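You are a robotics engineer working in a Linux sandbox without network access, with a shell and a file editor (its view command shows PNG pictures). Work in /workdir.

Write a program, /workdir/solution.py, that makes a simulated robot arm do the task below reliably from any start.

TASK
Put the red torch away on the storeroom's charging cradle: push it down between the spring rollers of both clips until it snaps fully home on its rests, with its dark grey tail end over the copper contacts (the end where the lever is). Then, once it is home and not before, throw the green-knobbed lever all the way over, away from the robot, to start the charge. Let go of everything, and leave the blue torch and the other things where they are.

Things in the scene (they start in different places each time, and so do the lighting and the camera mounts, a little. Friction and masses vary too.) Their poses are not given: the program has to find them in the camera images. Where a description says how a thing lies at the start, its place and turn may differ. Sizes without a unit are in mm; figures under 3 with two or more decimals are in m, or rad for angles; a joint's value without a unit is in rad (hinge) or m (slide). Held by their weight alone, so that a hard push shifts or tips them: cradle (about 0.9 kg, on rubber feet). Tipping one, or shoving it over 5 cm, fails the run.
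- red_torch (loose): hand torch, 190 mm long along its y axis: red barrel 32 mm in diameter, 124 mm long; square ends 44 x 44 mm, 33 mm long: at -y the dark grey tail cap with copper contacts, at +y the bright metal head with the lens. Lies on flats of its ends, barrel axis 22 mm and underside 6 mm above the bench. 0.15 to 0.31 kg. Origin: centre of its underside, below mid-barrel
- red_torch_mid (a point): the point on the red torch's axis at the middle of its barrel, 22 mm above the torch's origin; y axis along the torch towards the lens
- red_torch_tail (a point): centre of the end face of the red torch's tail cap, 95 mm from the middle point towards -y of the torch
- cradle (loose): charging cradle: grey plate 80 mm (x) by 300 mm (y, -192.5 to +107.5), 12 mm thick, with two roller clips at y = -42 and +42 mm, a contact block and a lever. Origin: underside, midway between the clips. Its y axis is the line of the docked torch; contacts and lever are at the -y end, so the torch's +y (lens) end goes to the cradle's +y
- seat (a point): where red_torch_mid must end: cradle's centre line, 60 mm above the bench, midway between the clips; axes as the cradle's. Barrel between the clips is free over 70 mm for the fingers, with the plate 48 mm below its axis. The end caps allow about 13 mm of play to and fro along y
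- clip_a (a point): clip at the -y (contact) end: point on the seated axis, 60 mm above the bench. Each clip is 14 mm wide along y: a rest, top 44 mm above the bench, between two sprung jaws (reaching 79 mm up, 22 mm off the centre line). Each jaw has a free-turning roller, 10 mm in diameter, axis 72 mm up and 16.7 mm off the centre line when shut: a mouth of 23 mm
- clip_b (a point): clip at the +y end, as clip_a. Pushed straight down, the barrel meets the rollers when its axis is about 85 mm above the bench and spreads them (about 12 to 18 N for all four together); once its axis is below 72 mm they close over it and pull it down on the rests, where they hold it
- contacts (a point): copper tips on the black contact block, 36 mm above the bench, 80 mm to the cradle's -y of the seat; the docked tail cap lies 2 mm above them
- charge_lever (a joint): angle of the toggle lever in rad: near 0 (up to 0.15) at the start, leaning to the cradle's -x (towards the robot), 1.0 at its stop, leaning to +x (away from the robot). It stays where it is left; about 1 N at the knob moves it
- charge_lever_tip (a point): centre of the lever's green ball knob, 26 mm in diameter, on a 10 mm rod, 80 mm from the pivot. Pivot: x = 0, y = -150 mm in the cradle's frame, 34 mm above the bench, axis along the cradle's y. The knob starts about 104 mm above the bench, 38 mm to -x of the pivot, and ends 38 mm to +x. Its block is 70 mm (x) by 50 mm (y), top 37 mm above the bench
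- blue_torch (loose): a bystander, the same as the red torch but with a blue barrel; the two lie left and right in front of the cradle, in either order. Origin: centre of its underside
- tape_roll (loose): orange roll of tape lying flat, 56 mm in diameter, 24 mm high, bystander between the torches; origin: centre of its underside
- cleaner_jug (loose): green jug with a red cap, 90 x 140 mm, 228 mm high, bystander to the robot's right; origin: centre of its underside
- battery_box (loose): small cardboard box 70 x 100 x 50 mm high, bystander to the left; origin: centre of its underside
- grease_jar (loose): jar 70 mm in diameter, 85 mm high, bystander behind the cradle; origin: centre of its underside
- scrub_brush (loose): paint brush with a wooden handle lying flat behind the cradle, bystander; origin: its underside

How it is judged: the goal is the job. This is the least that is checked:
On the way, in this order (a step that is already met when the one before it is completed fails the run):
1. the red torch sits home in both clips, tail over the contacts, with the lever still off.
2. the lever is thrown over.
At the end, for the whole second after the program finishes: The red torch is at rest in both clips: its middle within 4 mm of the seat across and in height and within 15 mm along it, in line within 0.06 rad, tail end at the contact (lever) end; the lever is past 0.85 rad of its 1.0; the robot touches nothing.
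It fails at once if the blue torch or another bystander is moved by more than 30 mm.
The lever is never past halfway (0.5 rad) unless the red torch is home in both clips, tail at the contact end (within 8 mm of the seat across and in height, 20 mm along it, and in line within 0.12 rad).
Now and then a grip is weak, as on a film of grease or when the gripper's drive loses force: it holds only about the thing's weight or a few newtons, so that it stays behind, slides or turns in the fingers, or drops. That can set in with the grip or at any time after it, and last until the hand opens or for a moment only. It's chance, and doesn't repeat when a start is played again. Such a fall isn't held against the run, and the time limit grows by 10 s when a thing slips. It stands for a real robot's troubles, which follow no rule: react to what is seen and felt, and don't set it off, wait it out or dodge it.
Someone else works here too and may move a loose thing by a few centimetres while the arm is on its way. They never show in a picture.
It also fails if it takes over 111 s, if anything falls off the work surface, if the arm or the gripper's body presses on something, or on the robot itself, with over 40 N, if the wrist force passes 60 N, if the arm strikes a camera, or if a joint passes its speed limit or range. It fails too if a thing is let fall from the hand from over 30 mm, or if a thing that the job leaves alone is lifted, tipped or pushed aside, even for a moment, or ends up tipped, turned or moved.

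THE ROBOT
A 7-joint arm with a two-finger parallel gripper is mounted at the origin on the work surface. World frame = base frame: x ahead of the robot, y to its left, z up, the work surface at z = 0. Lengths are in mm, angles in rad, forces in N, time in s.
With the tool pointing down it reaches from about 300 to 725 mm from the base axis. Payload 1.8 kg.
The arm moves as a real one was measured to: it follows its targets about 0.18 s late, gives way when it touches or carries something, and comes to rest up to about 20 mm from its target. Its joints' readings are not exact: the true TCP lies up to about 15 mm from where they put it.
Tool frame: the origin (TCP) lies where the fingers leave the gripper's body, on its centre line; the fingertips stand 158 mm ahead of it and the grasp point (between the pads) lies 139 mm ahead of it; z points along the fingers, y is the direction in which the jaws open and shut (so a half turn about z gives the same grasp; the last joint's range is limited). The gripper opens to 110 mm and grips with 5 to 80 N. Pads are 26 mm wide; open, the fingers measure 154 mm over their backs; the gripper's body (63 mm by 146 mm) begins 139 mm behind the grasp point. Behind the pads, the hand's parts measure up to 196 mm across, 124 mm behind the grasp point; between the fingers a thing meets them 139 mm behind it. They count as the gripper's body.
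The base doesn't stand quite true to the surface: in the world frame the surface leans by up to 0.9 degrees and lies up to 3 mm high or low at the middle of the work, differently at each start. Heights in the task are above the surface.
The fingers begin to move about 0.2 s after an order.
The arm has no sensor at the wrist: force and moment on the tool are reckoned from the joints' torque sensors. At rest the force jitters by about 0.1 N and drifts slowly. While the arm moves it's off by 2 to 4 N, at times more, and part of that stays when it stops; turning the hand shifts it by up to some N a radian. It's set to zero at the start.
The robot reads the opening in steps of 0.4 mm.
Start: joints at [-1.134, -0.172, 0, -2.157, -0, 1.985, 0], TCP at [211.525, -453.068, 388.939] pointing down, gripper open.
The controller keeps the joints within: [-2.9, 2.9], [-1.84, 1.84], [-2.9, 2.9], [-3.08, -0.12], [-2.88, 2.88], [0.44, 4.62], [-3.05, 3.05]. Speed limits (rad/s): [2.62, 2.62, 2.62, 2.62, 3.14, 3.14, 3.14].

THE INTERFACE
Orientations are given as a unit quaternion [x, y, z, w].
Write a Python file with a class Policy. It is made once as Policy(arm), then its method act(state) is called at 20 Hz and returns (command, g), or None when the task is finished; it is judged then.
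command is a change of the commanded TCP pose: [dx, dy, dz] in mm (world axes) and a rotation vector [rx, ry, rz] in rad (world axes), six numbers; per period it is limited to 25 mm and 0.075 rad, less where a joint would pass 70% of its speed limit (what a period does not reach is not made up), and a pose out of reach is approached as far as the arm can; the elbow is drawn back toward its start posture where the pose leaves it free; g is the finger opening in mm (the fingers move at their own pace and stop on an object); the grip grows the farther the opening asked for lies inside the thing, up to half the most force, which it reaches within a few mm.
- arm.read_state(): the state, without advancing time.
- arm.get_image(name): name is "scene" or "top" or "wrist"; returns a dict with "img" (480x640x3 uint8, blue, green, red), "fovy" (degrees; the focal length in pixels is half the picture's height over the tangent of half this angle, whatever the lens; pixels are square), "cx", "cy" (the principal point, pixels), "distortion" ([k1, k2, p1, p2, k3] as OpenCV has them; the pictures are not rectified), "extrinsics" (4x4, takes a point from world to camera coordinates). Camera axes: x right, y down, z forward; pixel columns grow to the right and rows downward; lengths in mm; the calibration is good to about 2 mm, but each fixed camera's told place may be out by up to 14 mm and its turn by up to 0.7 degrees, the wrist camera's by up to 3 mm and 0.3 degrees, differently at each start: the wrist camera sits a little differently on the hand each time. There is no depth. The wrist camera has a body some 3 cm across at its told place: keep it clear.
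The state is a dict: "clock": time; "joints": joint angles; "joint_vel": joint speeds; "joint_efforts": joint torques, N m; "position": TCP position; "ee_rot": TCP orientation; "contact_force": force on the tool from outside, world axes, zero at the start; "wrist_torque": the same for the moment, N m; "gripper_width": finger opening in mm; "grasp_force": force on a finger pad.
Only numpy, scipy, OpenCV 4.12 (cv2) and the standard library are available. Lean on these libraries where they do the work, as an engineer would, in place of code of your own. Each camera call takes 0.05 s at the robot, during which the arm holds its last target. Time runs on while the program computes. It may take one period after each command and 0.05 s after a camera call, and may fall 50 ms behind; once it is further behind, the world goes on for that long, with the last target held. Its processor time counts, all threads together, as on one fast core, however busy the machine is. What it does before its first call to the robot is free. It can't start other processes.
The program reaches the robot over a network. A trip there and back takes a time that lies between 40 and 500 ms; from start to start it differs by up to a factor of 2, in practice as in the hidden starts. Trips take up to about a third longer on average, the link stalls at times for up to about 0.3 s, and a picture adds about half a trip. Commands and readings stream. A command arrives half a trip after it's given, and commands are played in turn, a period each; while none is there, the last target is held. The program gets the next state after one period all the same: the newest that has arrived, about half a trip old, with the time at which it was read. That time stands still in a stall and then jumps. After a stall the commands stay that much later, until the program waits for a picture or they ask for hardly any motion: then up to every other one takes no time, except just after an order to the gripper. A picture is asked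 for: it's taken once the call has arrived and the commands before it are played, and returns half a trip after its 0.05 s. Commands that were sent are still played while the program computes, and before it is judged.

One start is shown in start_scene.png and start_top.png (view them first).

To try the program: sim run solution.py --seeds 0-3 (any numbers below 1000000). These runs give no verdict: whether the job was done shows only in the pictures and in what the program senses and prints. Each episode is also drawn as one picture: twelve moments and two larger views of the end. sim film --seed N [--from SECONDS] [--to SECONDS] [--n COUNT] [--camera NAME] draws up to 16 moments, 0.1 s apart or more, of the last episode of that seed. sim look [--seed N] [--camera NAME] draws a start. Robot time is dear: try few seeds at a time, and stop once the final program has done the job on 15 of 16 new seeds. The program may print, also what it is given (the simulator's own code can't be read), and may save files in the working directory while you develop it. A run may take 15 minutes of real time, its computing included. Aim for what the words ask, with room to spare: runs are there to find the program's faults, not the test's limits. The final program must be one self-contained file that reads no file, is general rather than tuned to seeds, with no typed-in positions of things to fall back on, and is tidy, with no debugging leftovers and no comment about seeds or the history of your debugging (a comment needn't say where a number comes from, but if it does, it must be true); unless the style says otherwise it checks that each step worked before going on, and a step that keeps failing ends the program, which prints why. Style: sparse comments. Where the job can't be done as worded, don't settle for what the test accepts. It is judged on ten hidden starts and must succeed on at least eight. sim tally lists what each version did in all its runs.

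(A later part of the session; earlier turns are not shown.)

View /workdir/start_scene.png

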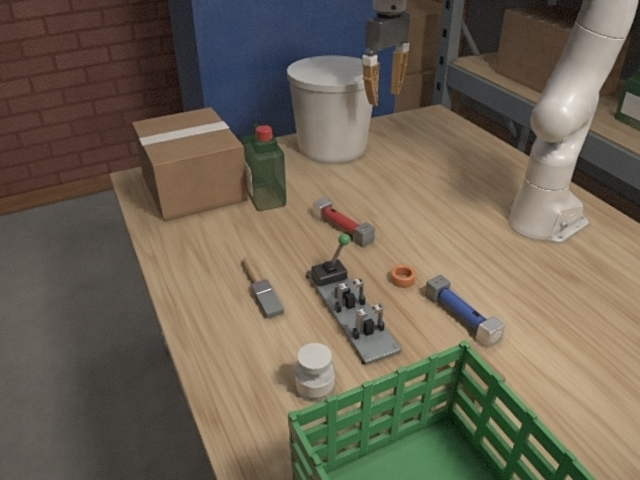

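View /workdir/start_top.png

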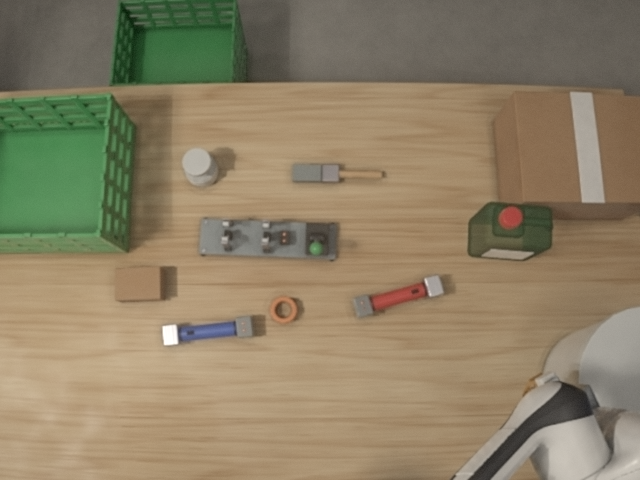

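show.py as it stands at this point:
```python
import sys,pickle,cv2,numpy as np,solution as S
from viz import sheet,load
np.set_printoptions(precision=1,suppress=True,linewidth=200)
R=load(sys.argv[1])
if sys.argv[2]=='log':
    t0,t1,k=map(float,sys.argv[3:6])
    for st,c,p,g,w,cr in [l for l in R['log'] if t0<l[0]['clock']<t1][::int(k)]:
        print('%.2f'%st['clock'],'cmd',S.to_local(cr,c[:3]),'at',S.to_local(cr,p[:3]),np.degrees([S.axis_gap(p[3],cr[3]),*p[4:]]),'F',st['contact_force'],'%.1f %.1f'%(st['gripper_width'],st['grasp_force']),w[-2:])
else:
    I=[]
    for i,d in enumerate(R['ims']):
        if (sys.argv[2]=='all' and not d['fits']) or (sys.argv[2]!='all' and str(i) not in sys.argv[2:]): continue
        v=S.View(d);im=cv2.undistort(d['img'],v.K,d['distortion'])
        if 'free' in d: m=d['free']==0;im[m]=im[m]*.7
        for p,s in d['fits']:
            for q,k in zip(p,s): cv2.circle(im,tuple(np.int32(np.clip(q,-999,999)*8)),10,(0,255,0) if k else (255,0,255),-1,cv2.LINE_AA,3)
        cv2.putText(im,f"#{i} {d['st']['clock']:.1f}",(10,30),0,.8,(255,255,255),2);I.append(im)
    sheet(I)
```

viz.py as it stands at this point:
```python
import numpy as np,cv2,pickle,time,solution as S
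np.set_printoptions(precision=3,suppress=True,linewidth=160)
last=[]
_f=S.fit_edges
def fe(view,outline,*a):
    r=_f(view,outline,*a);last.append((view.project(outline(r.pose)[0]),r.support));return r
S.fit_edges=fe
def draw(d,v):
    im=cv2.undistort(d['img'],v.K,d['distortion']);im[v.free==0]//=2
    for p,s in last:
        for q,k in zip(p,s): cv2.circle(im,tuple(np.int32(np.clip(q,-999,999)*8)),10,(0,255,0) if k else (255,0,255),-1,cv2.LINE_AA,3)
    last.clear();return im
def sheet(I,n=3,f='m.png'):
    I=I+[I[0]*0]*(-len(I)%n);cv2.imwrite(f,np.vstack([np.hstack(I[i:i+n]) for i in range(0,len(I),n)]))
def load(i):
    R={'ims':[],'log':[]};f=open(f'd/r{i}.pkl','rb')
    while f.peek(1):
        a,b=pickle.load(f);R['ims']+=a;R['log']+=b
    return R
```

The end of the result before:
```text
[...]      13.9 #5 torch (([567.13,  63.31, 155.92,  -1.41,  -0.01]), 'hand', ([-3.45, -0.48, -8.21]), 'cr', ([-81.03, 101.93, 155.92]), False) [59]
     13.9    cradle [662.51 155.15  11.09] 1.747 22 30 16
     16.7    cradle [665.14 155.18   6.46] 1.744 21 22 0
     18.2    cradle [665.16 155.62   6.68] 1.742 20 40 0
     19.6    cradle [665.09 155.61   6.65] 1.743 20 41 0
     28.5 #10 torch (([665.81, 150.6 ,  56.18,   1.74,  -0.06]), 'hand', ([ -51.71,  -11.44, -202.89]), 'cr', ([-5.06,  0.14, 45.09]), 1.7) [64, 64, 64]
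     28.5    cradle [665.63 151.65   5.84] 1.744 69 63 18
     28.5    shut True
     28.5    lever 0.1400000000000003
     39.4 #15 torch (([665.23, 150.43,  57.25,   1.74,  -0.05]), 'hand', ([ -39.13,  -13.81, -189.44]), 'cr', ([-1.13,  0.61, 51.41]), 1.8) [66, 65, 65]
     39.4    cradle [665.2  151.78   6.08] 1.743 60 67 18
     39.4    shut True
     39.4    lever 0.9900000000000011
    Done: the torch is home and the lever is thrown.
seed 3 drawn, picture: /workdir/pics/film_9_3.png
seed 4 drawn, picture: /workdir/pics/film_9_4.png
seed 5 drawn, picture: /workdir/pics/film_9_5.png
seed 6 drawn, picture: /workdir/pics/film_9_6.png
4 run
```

```bash
cd /workdir; ls -la d; python3 show.py 2194598 2 3 4 5 6 8 11 15 36
```

View /workdir/m.png

```text
total 156372
drwxr-xr-x 2 agent agent     4096 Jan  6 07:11 .
drwxr-xr-x 4 agent agent     4096 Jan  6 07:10 ..
-rw-r--r-- 1 agent agent  2765980 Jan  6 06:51 p0.pkl
-rw-r--r-- 1 agent agent 17998850 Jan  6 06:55 p1.pkl
-rw-r--r-- 1 agent agent 17998850 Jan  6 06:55 p1_1799218502.pkl
-rw-r--r-- 1 agent agent 25313167 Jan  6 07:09 r2192449.pkl
-rw-r--r-- 1 agent agent 41576872 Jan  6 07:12 r2194598.pkl
-rw-r--r-- 1 agent agent 33244464 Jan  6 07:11 r2194601.pkl
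-rw-r--r-- 1 agent agent 21201421 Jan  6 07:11 r2194602.pkl
```

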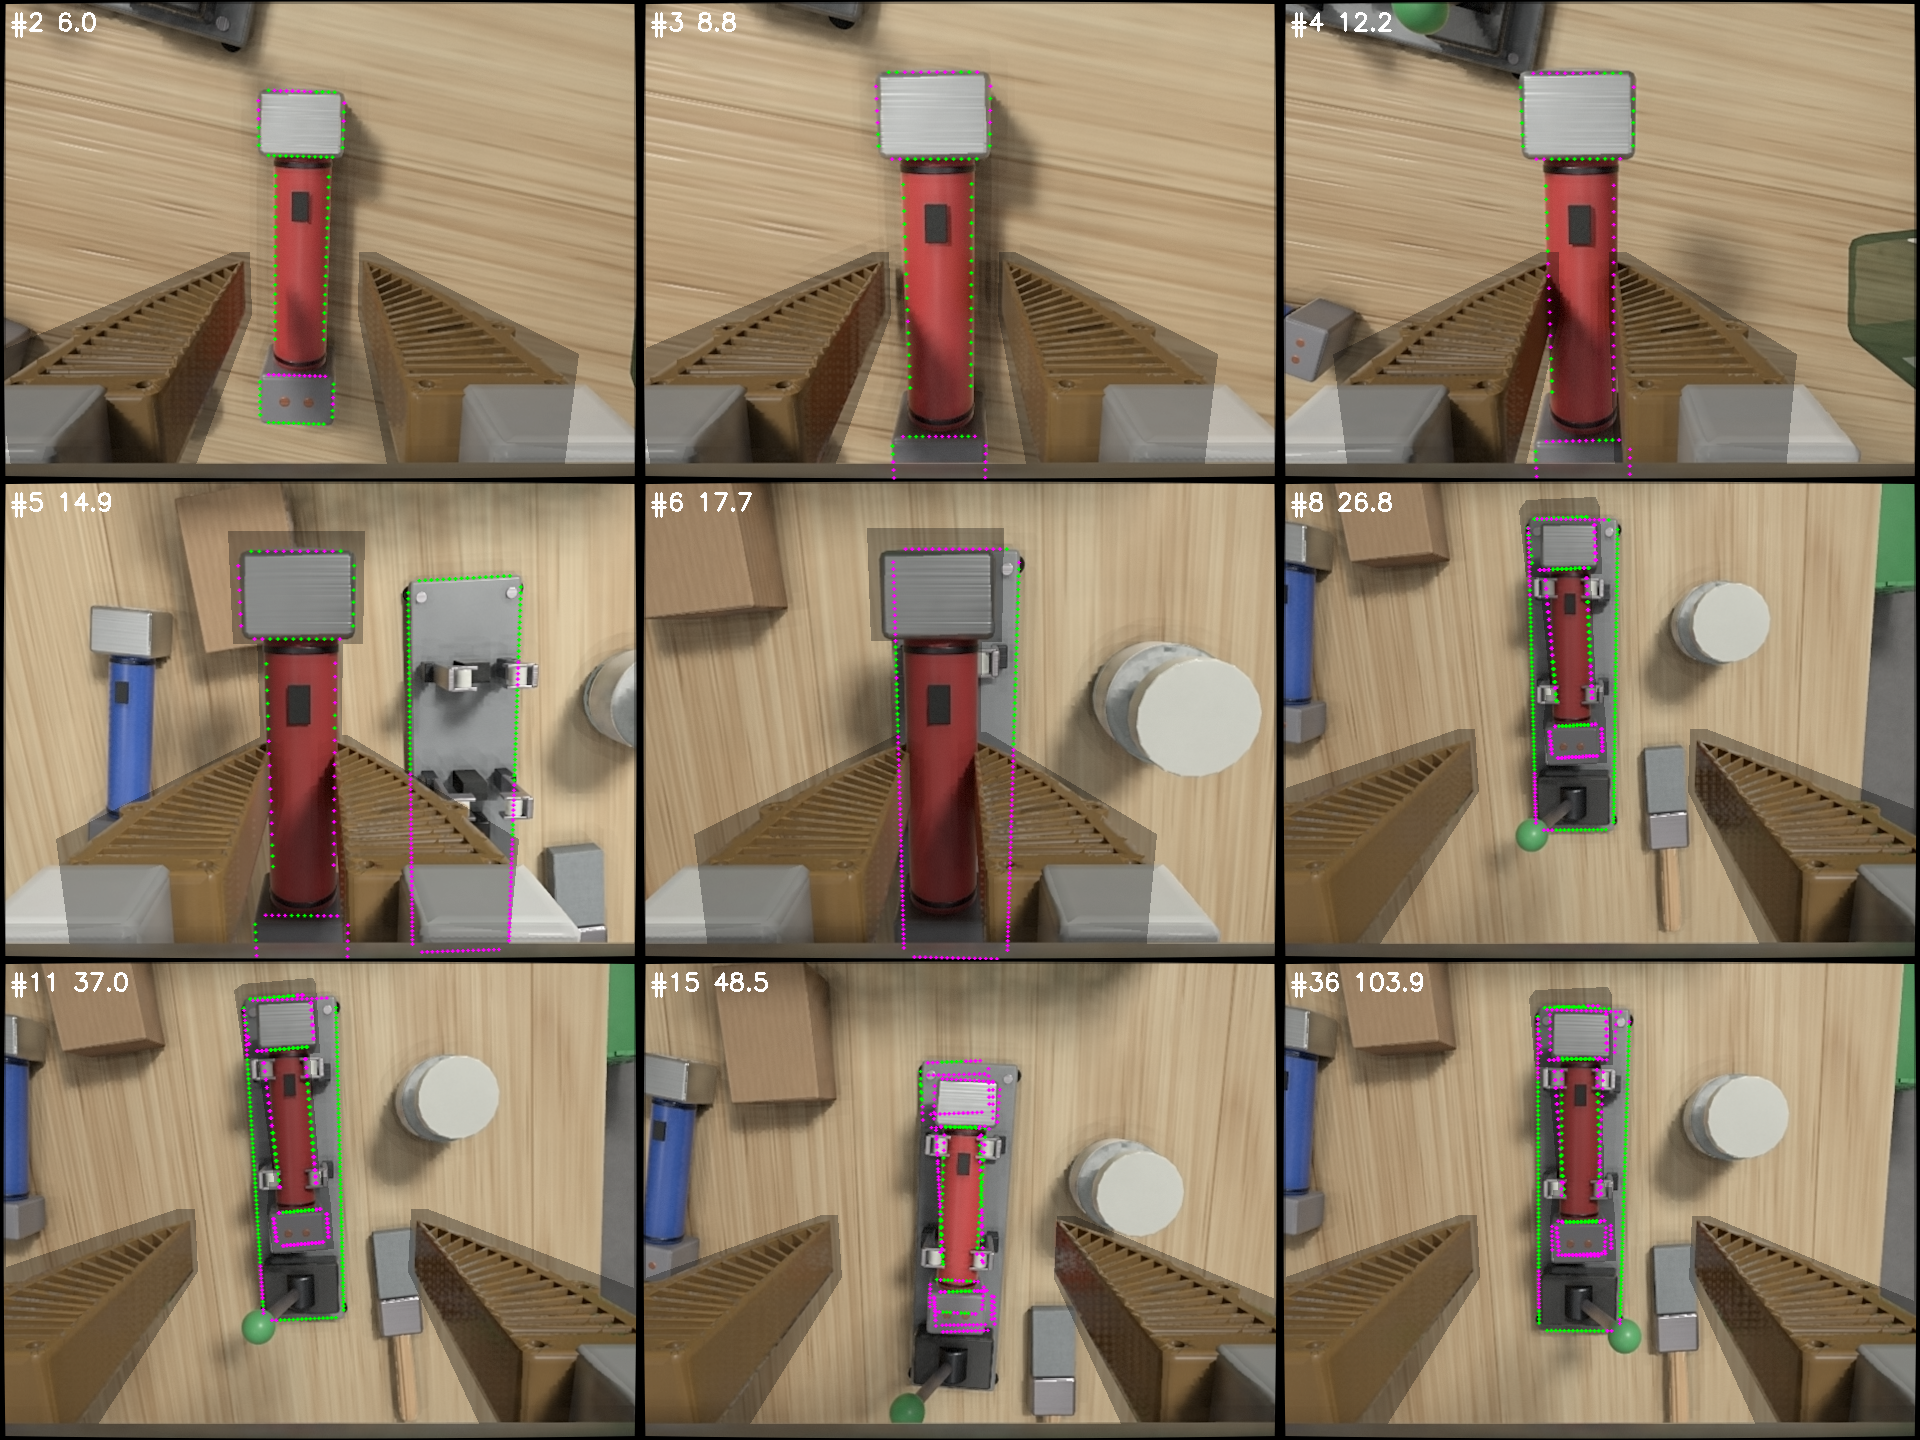

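```bash
cd /workdir; python3 show.py 2194602 log 8.2 11 3; python3 show.py 2194602 log 26 35 6;  python3 show.py 2194598 log 17.5 25 6; python3 - <<'E'
from viz import *
R=load(2194601)
for i,d in enumerate(R['ims']): print(i,round(d['st']['clock'],1),end='; ')
E
python3 show.py 2194601 1 2 3 6 7 8
```

View /workdir/m.png

```text
8.29 cmd [-305.4    3.9   30.8] at [-303.8    5.2   32. ] [-70.    0.1  -0.5] F [ 7.9  1.2 -1.7] 57.8 0.0 ['grasp', 'move']
8.43 cmd [-303.2    4.2   28.4] at [-303.8    5.2   32. ] [-70.    0.1  -0.5] F [ 8.   1.3 -1.7] 57.8 0.0 ['grasp', 'move']
8.58 cmd [-301.9    4.3   26.9] at [-303.8    5.2   32. ] [-70.    0.1  -0.5] F [ 7.9  1.2 -1.8] 57.8 0.0 ['grasp', 'move']
8.73 cmd [-301.9    4.3   26.9] at [-303.8    5.2   32. ] [-70.    0.1  -0.5] F [ 8.   1.  -1.9] 57.8 0.0 ['grasp', 'wait']
8.88 cmd [-301.9    4.3   26.9] at [-303.4    5.3   31.7] [-70.    0.2  -0.5] F [ 8.1  0.4 -1. ] 57.8 0.0 ['grasp', 'wait']
9.03 cmd [-301.9    4.3   26.9] at [-302.2    5.6   30.1] [-69.9   0.2  -0.5] F [ 7.3 -0.3 -1.1] 57.8 0.0 ['grasp', 'wait']
9.18 cmd [-301.9    4.3   26.9] at [-301.4    5.8   28.7] [-69.9   0.2  -0.4] F [6.9 0.1 0.3] 51.0 0.0 ['grasp', 'wait']
9.33 cmd [-301.9    4.3   26.9] at [-301.3    5.9   28.3] [-70.    0.2  -0.4] F [ 5.9 -0.2  2.2] 29.1 40.0 ['grasp', 'wait']
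9.48 cmd [-301.9    4.3   26.9] at [-301.3    5.9   28.3] [-70.    0.2  -0.4] F [ 6.5 -0.4  1.3] 29.9 8.8 ['release', 'wait']
9.63 cmd [-301.9    4.3   26.9] at [-301.3    5.9   28.3] [-70.1   0.2  -0.4] F [ 6.7 -0.6  1.1] 30.2 6.3 ['release', 'wait']
9.78 cmd [-301.9    4.3   26.9] at [-301.3    5.9   28.3] [-70.1   0.2  -0.4] F [ 6.7 -0.6  1. ] 30.2 6.3 ['release', 'wait']
9.93 cmd [-301.9    4.3   26.9] at [-301.3    5.9   28.3] [-70.1   0.2  -0.4] F [ 6.8 -0.6  1. ] 30.2 6.3 ['release', 'wait']
10.08 cmd [-301.9    4.3   26.9] at [-301.4    5.9   28.3] [-70.1   0.2  -0.4] F [ 6.8 -0.5  0.4] 49.9 0.0 ['release', 'wait']
10.24 cmd [-301.9    4.3   34.5] at [-301.6    5.9   28.3] [-70.1   0.2  -0.4] F [ 6.7 -0.4  0.5] 57.8 0.0 ['rise', 'move']
10.38 cmd [-301.9    4.3   54.2] at [-301.6    6.    28.2] [-70.1   0.3  -0.4] F [ 6.5 -0.6  0.7] 57.8 0.0 ['rise', 'move']
10.53 cmd [-301.9    4.3   81.1] at [-301.6    6.    28.2] [-70.1   0.3  -0.4] F [ 6.3 -0.5  0.8] 57.8 0.0 ['rise', 'move']
10.69 cmd [-301.9    4.3  110.4] at [-301.5    5.9   28.3] [-70.1   0.2  -0.4] F [ 6.2 -0.4  0.3] 57.8 0.0 ['rise', 'move']
10.82 cmd [-301.9    4.3  137.2] at [-302.     3.9   32.2] [-70.1  -0.1  -0.6] F [ 5.6 -0.3 -1. ] 57.8 0.0 ['rise', 'move']
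10.98 cmd [-301.9    4.3  156.9] at [-303.2   -0.    50.4] [-70.1  -0.6  -1. ] F [ 7.2 -0.5 -0.9] 57.8 0.0 ['rise', 'move']
26.28 cmd [  3.3   4.  118.5] at [  2.7  10.3 112. ] [-0.2  0.7 -0.4] F [ 2.3  4.  -0.3] 27.6 40.0 ['line_up', 'move']
26.58 cmd [  1.2  -4.3 118.4] at [  2.6  10.3 112. ] [-0.2  0.7 -0.4] F [ 2.   4.  -0.4] 27.6 40.0 ['line_up', 'move']
26.88 cmd [  1.2  -4.3 118.4] at [  1.3   9.1 112.1] [-0.2  0.5 -0.2] F [ 0.6  5.2 -0.8] 27.6 40.0 ['come_to_rest', 'wait']
27.68 cmd [  2.   -7.1 117.6] at [ -1.4   6.2 113.4] [0.1 0.1 0.2] F [1.3 4.7 0.4] 27.6 40.0 ['line_up', 'move']
27.98 cmd [  2.8 -10.1 116.8] at [ -1.5   6.2 113.4] [0.1 0.  0.2] F [1.2 4.5 0.2] 27.6 40.0 ['come_to_rest', 'wait']
28.28 cmd [  2.8 -10.1 116.8] at [ -0.7   2.4 113.5] [0.1 0.  0.4] F [ 1.5  3.  -2. ] 27.6 40.0 ['come_to_rest', 'wait']
29.08 cmd [  2.9  -9.8 111.4] at [ -0.2  -1.  111.9] [-0.  -0.1  0.4] F [ 0.6  1.7 -0.6] 27.6 40.0 ['push_down', 'descend']
29.38 cmd [  3.   -9.5 106. ] at [ -0.4  -0.9 111.3] [-0.  -0.1  0.4] F [ 0.7  2.  -0.9] 27.6 40.0 ['push_down', 'descend']
29.68 cmd [  3.2  -9.4 100.6] at [ -0.7  -0.1 106.8] [ 0.  -0.3  0.1] F [-0.6  1.3 -2.7] 27.6 40.0 ['push_down', 'descend']
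29.99 cmd [ 3.3 -9.2 95.2] at [ -0.4  -1.1 101.4] [ 0.  -0.3  0.1] F [ 1.1  1.7 -2.6] 27.6 40.0 ['push_down', 'descend']
30.28 cmd [ 3.4 -8.8 89.8] at [-0.1 -2.  96.5] [ 0.  -0.4  0.1] F [ 1.6  3.8 -2.6] 27.6 40.0 ['push_down', 'descend']
30.58 cmd [ 3.4 -8.3 84.4] at [ 0.2 -2.9 91.5] [ 0.1 -0.4  0.1] F [ 1.   5.3 -2.9] 27.6 40.0 ['push_down', 'descend']
30.88 cmd [ 3.4 -7.7 79. ] at [ 0.5 -2.7 88.2] [ 0.1 -0.5  0. ] F [-1.1  5.1  0.5] 27.6 40.0 ['push_down', 'descend']
31.18 cmd [ 3.3 -7.3 73.6] at [ 0.5 -0.  85.8] [ 0.2 -0.6 -0.2] F [-1.4  3.9  0.3] 27.6 40.0 ['push_down', 'descend']
31.48 cmd [ 3.3 -7.4 68.2] at [ 0.5  1.2 83.9] [ 0.2 -0.6 -0.3] F [-2.6  3.   5.3] 27.6 40.0 ['push_down', 'descend']
31.79 cmd [ 3.2 -7.6 62.8] at [ 0.5  1.1 83.7] [ 0.2 -0.7 -0.3] F [-3.7  2.7  8.4] 27.6 40.0 ['push_down', 'descend']
32.09 cmd [ 3.2 -7.7 57.4] at [ 0.5  0.9 83.1] [ 0.2 -0.7 -0.1] F [-5.2  1.9 11.2] 27.6 40.0 ['push_down', 'descend']
32.38 cmd [ 3.1 -7.7 52. ] at [ 0.5  0.1 81.6] [ 0.2 -0.6  0.2] F [-5.2  2.8 10.1] 27.6 40.0 ['push_down', 'descend']
32.68 cmd [ 3.1 -7.5 46.6] at [ 0.5 -0.3 77.2] [ 0.1 -0.5  0.4] F [-3.9  3.9  8.4] 27.6 40.0 ['push_down', 'descend']
32.98 cmd [ 3.1 -7.5 43.9] at [ 0.4  1.4 59.1] [ 0.2 -0.6  0.1] F [-4.7  1.4 10. ] 27.6 40.0 ['come_to_rest', 'wait']
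33.29 cmd [ 3.1 -7.5 44.8] at [ 0.4  1.4 59.1] [ 0.2 -0.6  0.1] F [-4.3  1.8 10.3] 27.6 40.0 ['relax', 'move']
34.09 cmd [ 3.4 -7.6 63.2] at [ 0.4  1.4 59.1] [ 0.2 -0.6  0.1] F [-4.3  1.8 10.5] 27.6 40.0 ['relax', 'move']
34.39 cmd [ 3.4 -7.6 64.1] at [ 0.4  1.4 59.2] [ 0.2 -0.6  0.1] F [-3.9  1.9  7.7] 27.6 40.0 ['release', 'wait']
34.70 cmd [ 3.4 -7.6 64.1] at [ 0.4  1.3 59.4] [ 0.2 -0.6  0.1] F [-3.7  1.9  3.6] 28.0 24.3 ['release', 'wait']
17.70 cmd [ -6.   -2.9 120.4] at [ -4.6   1.3 114.3] [0.2 0.8 1.4] F [-2.  -0.7 -3.3] 29.1 39.9 ['push_down', 'descend']
18.01 cmd [ -5.6  -3.4 115. ] at [ -4.7   1.3 114.3] [0.2 0.8 1.4] F [-1.9 -0.6 -3.2] 29.1 39.9 ['push_down', 'descend']
18.31 cmd [ -5.3  -3.8 109.6] at [ -5.    1.1 114.3] [0.2 0.9 1.4] F [-1.3 -1.3 -3.1] 29.1 39.9 ['push_down', 'descend']
18.61 cmd [ -4.8  -4.2 104.2] at [ -5.5   0.7 112.4] [0.3 1.1 1.2] F [-1.  -1.8 -3.6] 29.1 39.9 ['push_down', 'descend']
18.90 cmd [-4.3 -4.5 98.8] at [ -5.8   0.5 106.9] [0.3 1.2 1.2] F [-1.8 -1.6 -4. ] 29.1 39.9 ['push_down', 'descend']
19.21 cmd [-3.7 -4.8 93.4] at [ -5.8  -0.  101.2] [0.4 1.3 1.2] F [-2.7 -2.5 -3.7] 29.1 39.9 ['push_down', 'descend']
19.51 cmd [-3.2 -5.  88. ] at [-5.3 -0.3 95.9] [0.4 1.3 1.2] F [-2.9 -3.4 -4. ] 29.1 39.9 ['push_down', 'descend']
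19.81 cmd [-2.8 -5.1 82.6] at [-4.7 -0.6 90.5] [0.4 1.3 1.2] F [-2.5 -2.2 -3.7] 29.1 39.9 ['push_down', 'descend']
20.11 cmd [-2.5 -5.3 77.2] at [-4.4  0.9 86.4] [0.4 1.4 1.4] F [-3.9 -1.7 -1.9] 29.1 40.0 ['push_down', 'descend']
20.41 cmd [-2.2 -5.9 71.8] at [-4.3  2.1 84.5] [0.3 1.4 1.5] F [-5.8 -2.6  0.3] 29.1 40.0 ['push_down', 'descend']
20.71 cmd [-1.9 -6.5 66.4] at [-4.3  2.1 84.2] [0.3 1.4 1.5] F [-6.4 -3.   3.3] 29.1 40.0 ['push_down', 'descend']
21.01 cmd [-1.6 -7.1 61. ] at [-4.3  2.  83.9] [0.3 1.4 1.5] F [-6.7 -3.1  5.7] 29.1 40.0 ['push_down', 'descend']
21.31 cmd [-1.3 -7.7 55.6] at [-4.4  1.9 83.6] [0.3 1.5 1.4] F [-7.5 -3.6  8.8] 29.1 40.0 ['push_down', 'descend']
21.61 cmd [-1.  -8.2 50.2] at [-4.4  1.7 83.1] [0.4 1.4 1.4] F [-7.9 -4.3 10.7] 29.1 40.1 ['push_down', 'descend']
21.91 cmd [-0.7 -8.6 44.8] at [-4.4  0.4 80.1] [0.4 1.4 1.2] F [-6.7 -3.7 11. ] 29.1 40.1 ['push_down', 'descend']
22.21 cmd [-0.4 -9.  39.4] at [-4.2  1.5 58.6] [0.4 1.4 1.5] F [-8.4 -4.6  2.6] 29.1 39.8 ['push_down', 'descend']
22.51 cmd [-0.4 -9.  39.4] at [-4.2  1.5 58.6] [0.4 1.4 1.5] F [-7.7 -4.   8.2] 29.1 39.9 ['come_to_rest', 'wait']
23.45 cmd [-2.  -7.1 47.5] at [-4.2  1.6 58.5] [0.4 1.5 1.5] F [-7.5 -3.9 10.3] 29.1 39.9 ['relax', 'move']
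23.75 cmd [-5.6 -2.6 65.8] at [-4.2  1.6 58.5] [0.4 1.5 1.5] F [-7.5 -3.9 10.2] 29.1 39.9 ['relax', 'move']
24.05 cmd [-5.7 -2.5 66.4] at [-4.2  1.5 58.7] [0.4 1.4 1.5] F [-6.8 -3.4  6.6] 29.1 39.9 ['release', 'wait']
24.34 cmd [-5.7 -2.5 66.4] at [-4.3  1.5 59. ] [0.4 1.3 1.6] F [-5.8 -2.  -0.2] 29.1 39.8 ['release', 'wait']
24.65 cmd [-5.7 -2.5 76.6] at [-4.6 -1.9 60.5] [0.4 1.2 1. ] F [-2.5 -2.2 -1.4] 57.1 0.0 ['rise', 'move']
24.95 cmd [ -5.7  -2.5 129.7] at [-5.  -2.3 60.9] [0.4 1.2 1. ] F [-3.2 -2.2 -1.8] 57.8 0.0 ['rise', 'move']
0 0.4; 1 3.6; 2 5.6; 3 8.3; 4 11.6; 5 0.5; 6 5.1; 7 7.5; 8 10.4; 9 14.1; 10 13.9; 11 16.7; 12 18.2; 13 19.6; 14 25.1; 15 28.5; 16 16.6; 17 19.8; 18 25.2; 19 29.1; 20 32.1; 21 35.6; 22 37.2; 23 40.1; 24 31.1; 25 34.1; 26 35.5; 27 36.9; 28 39.4;
```

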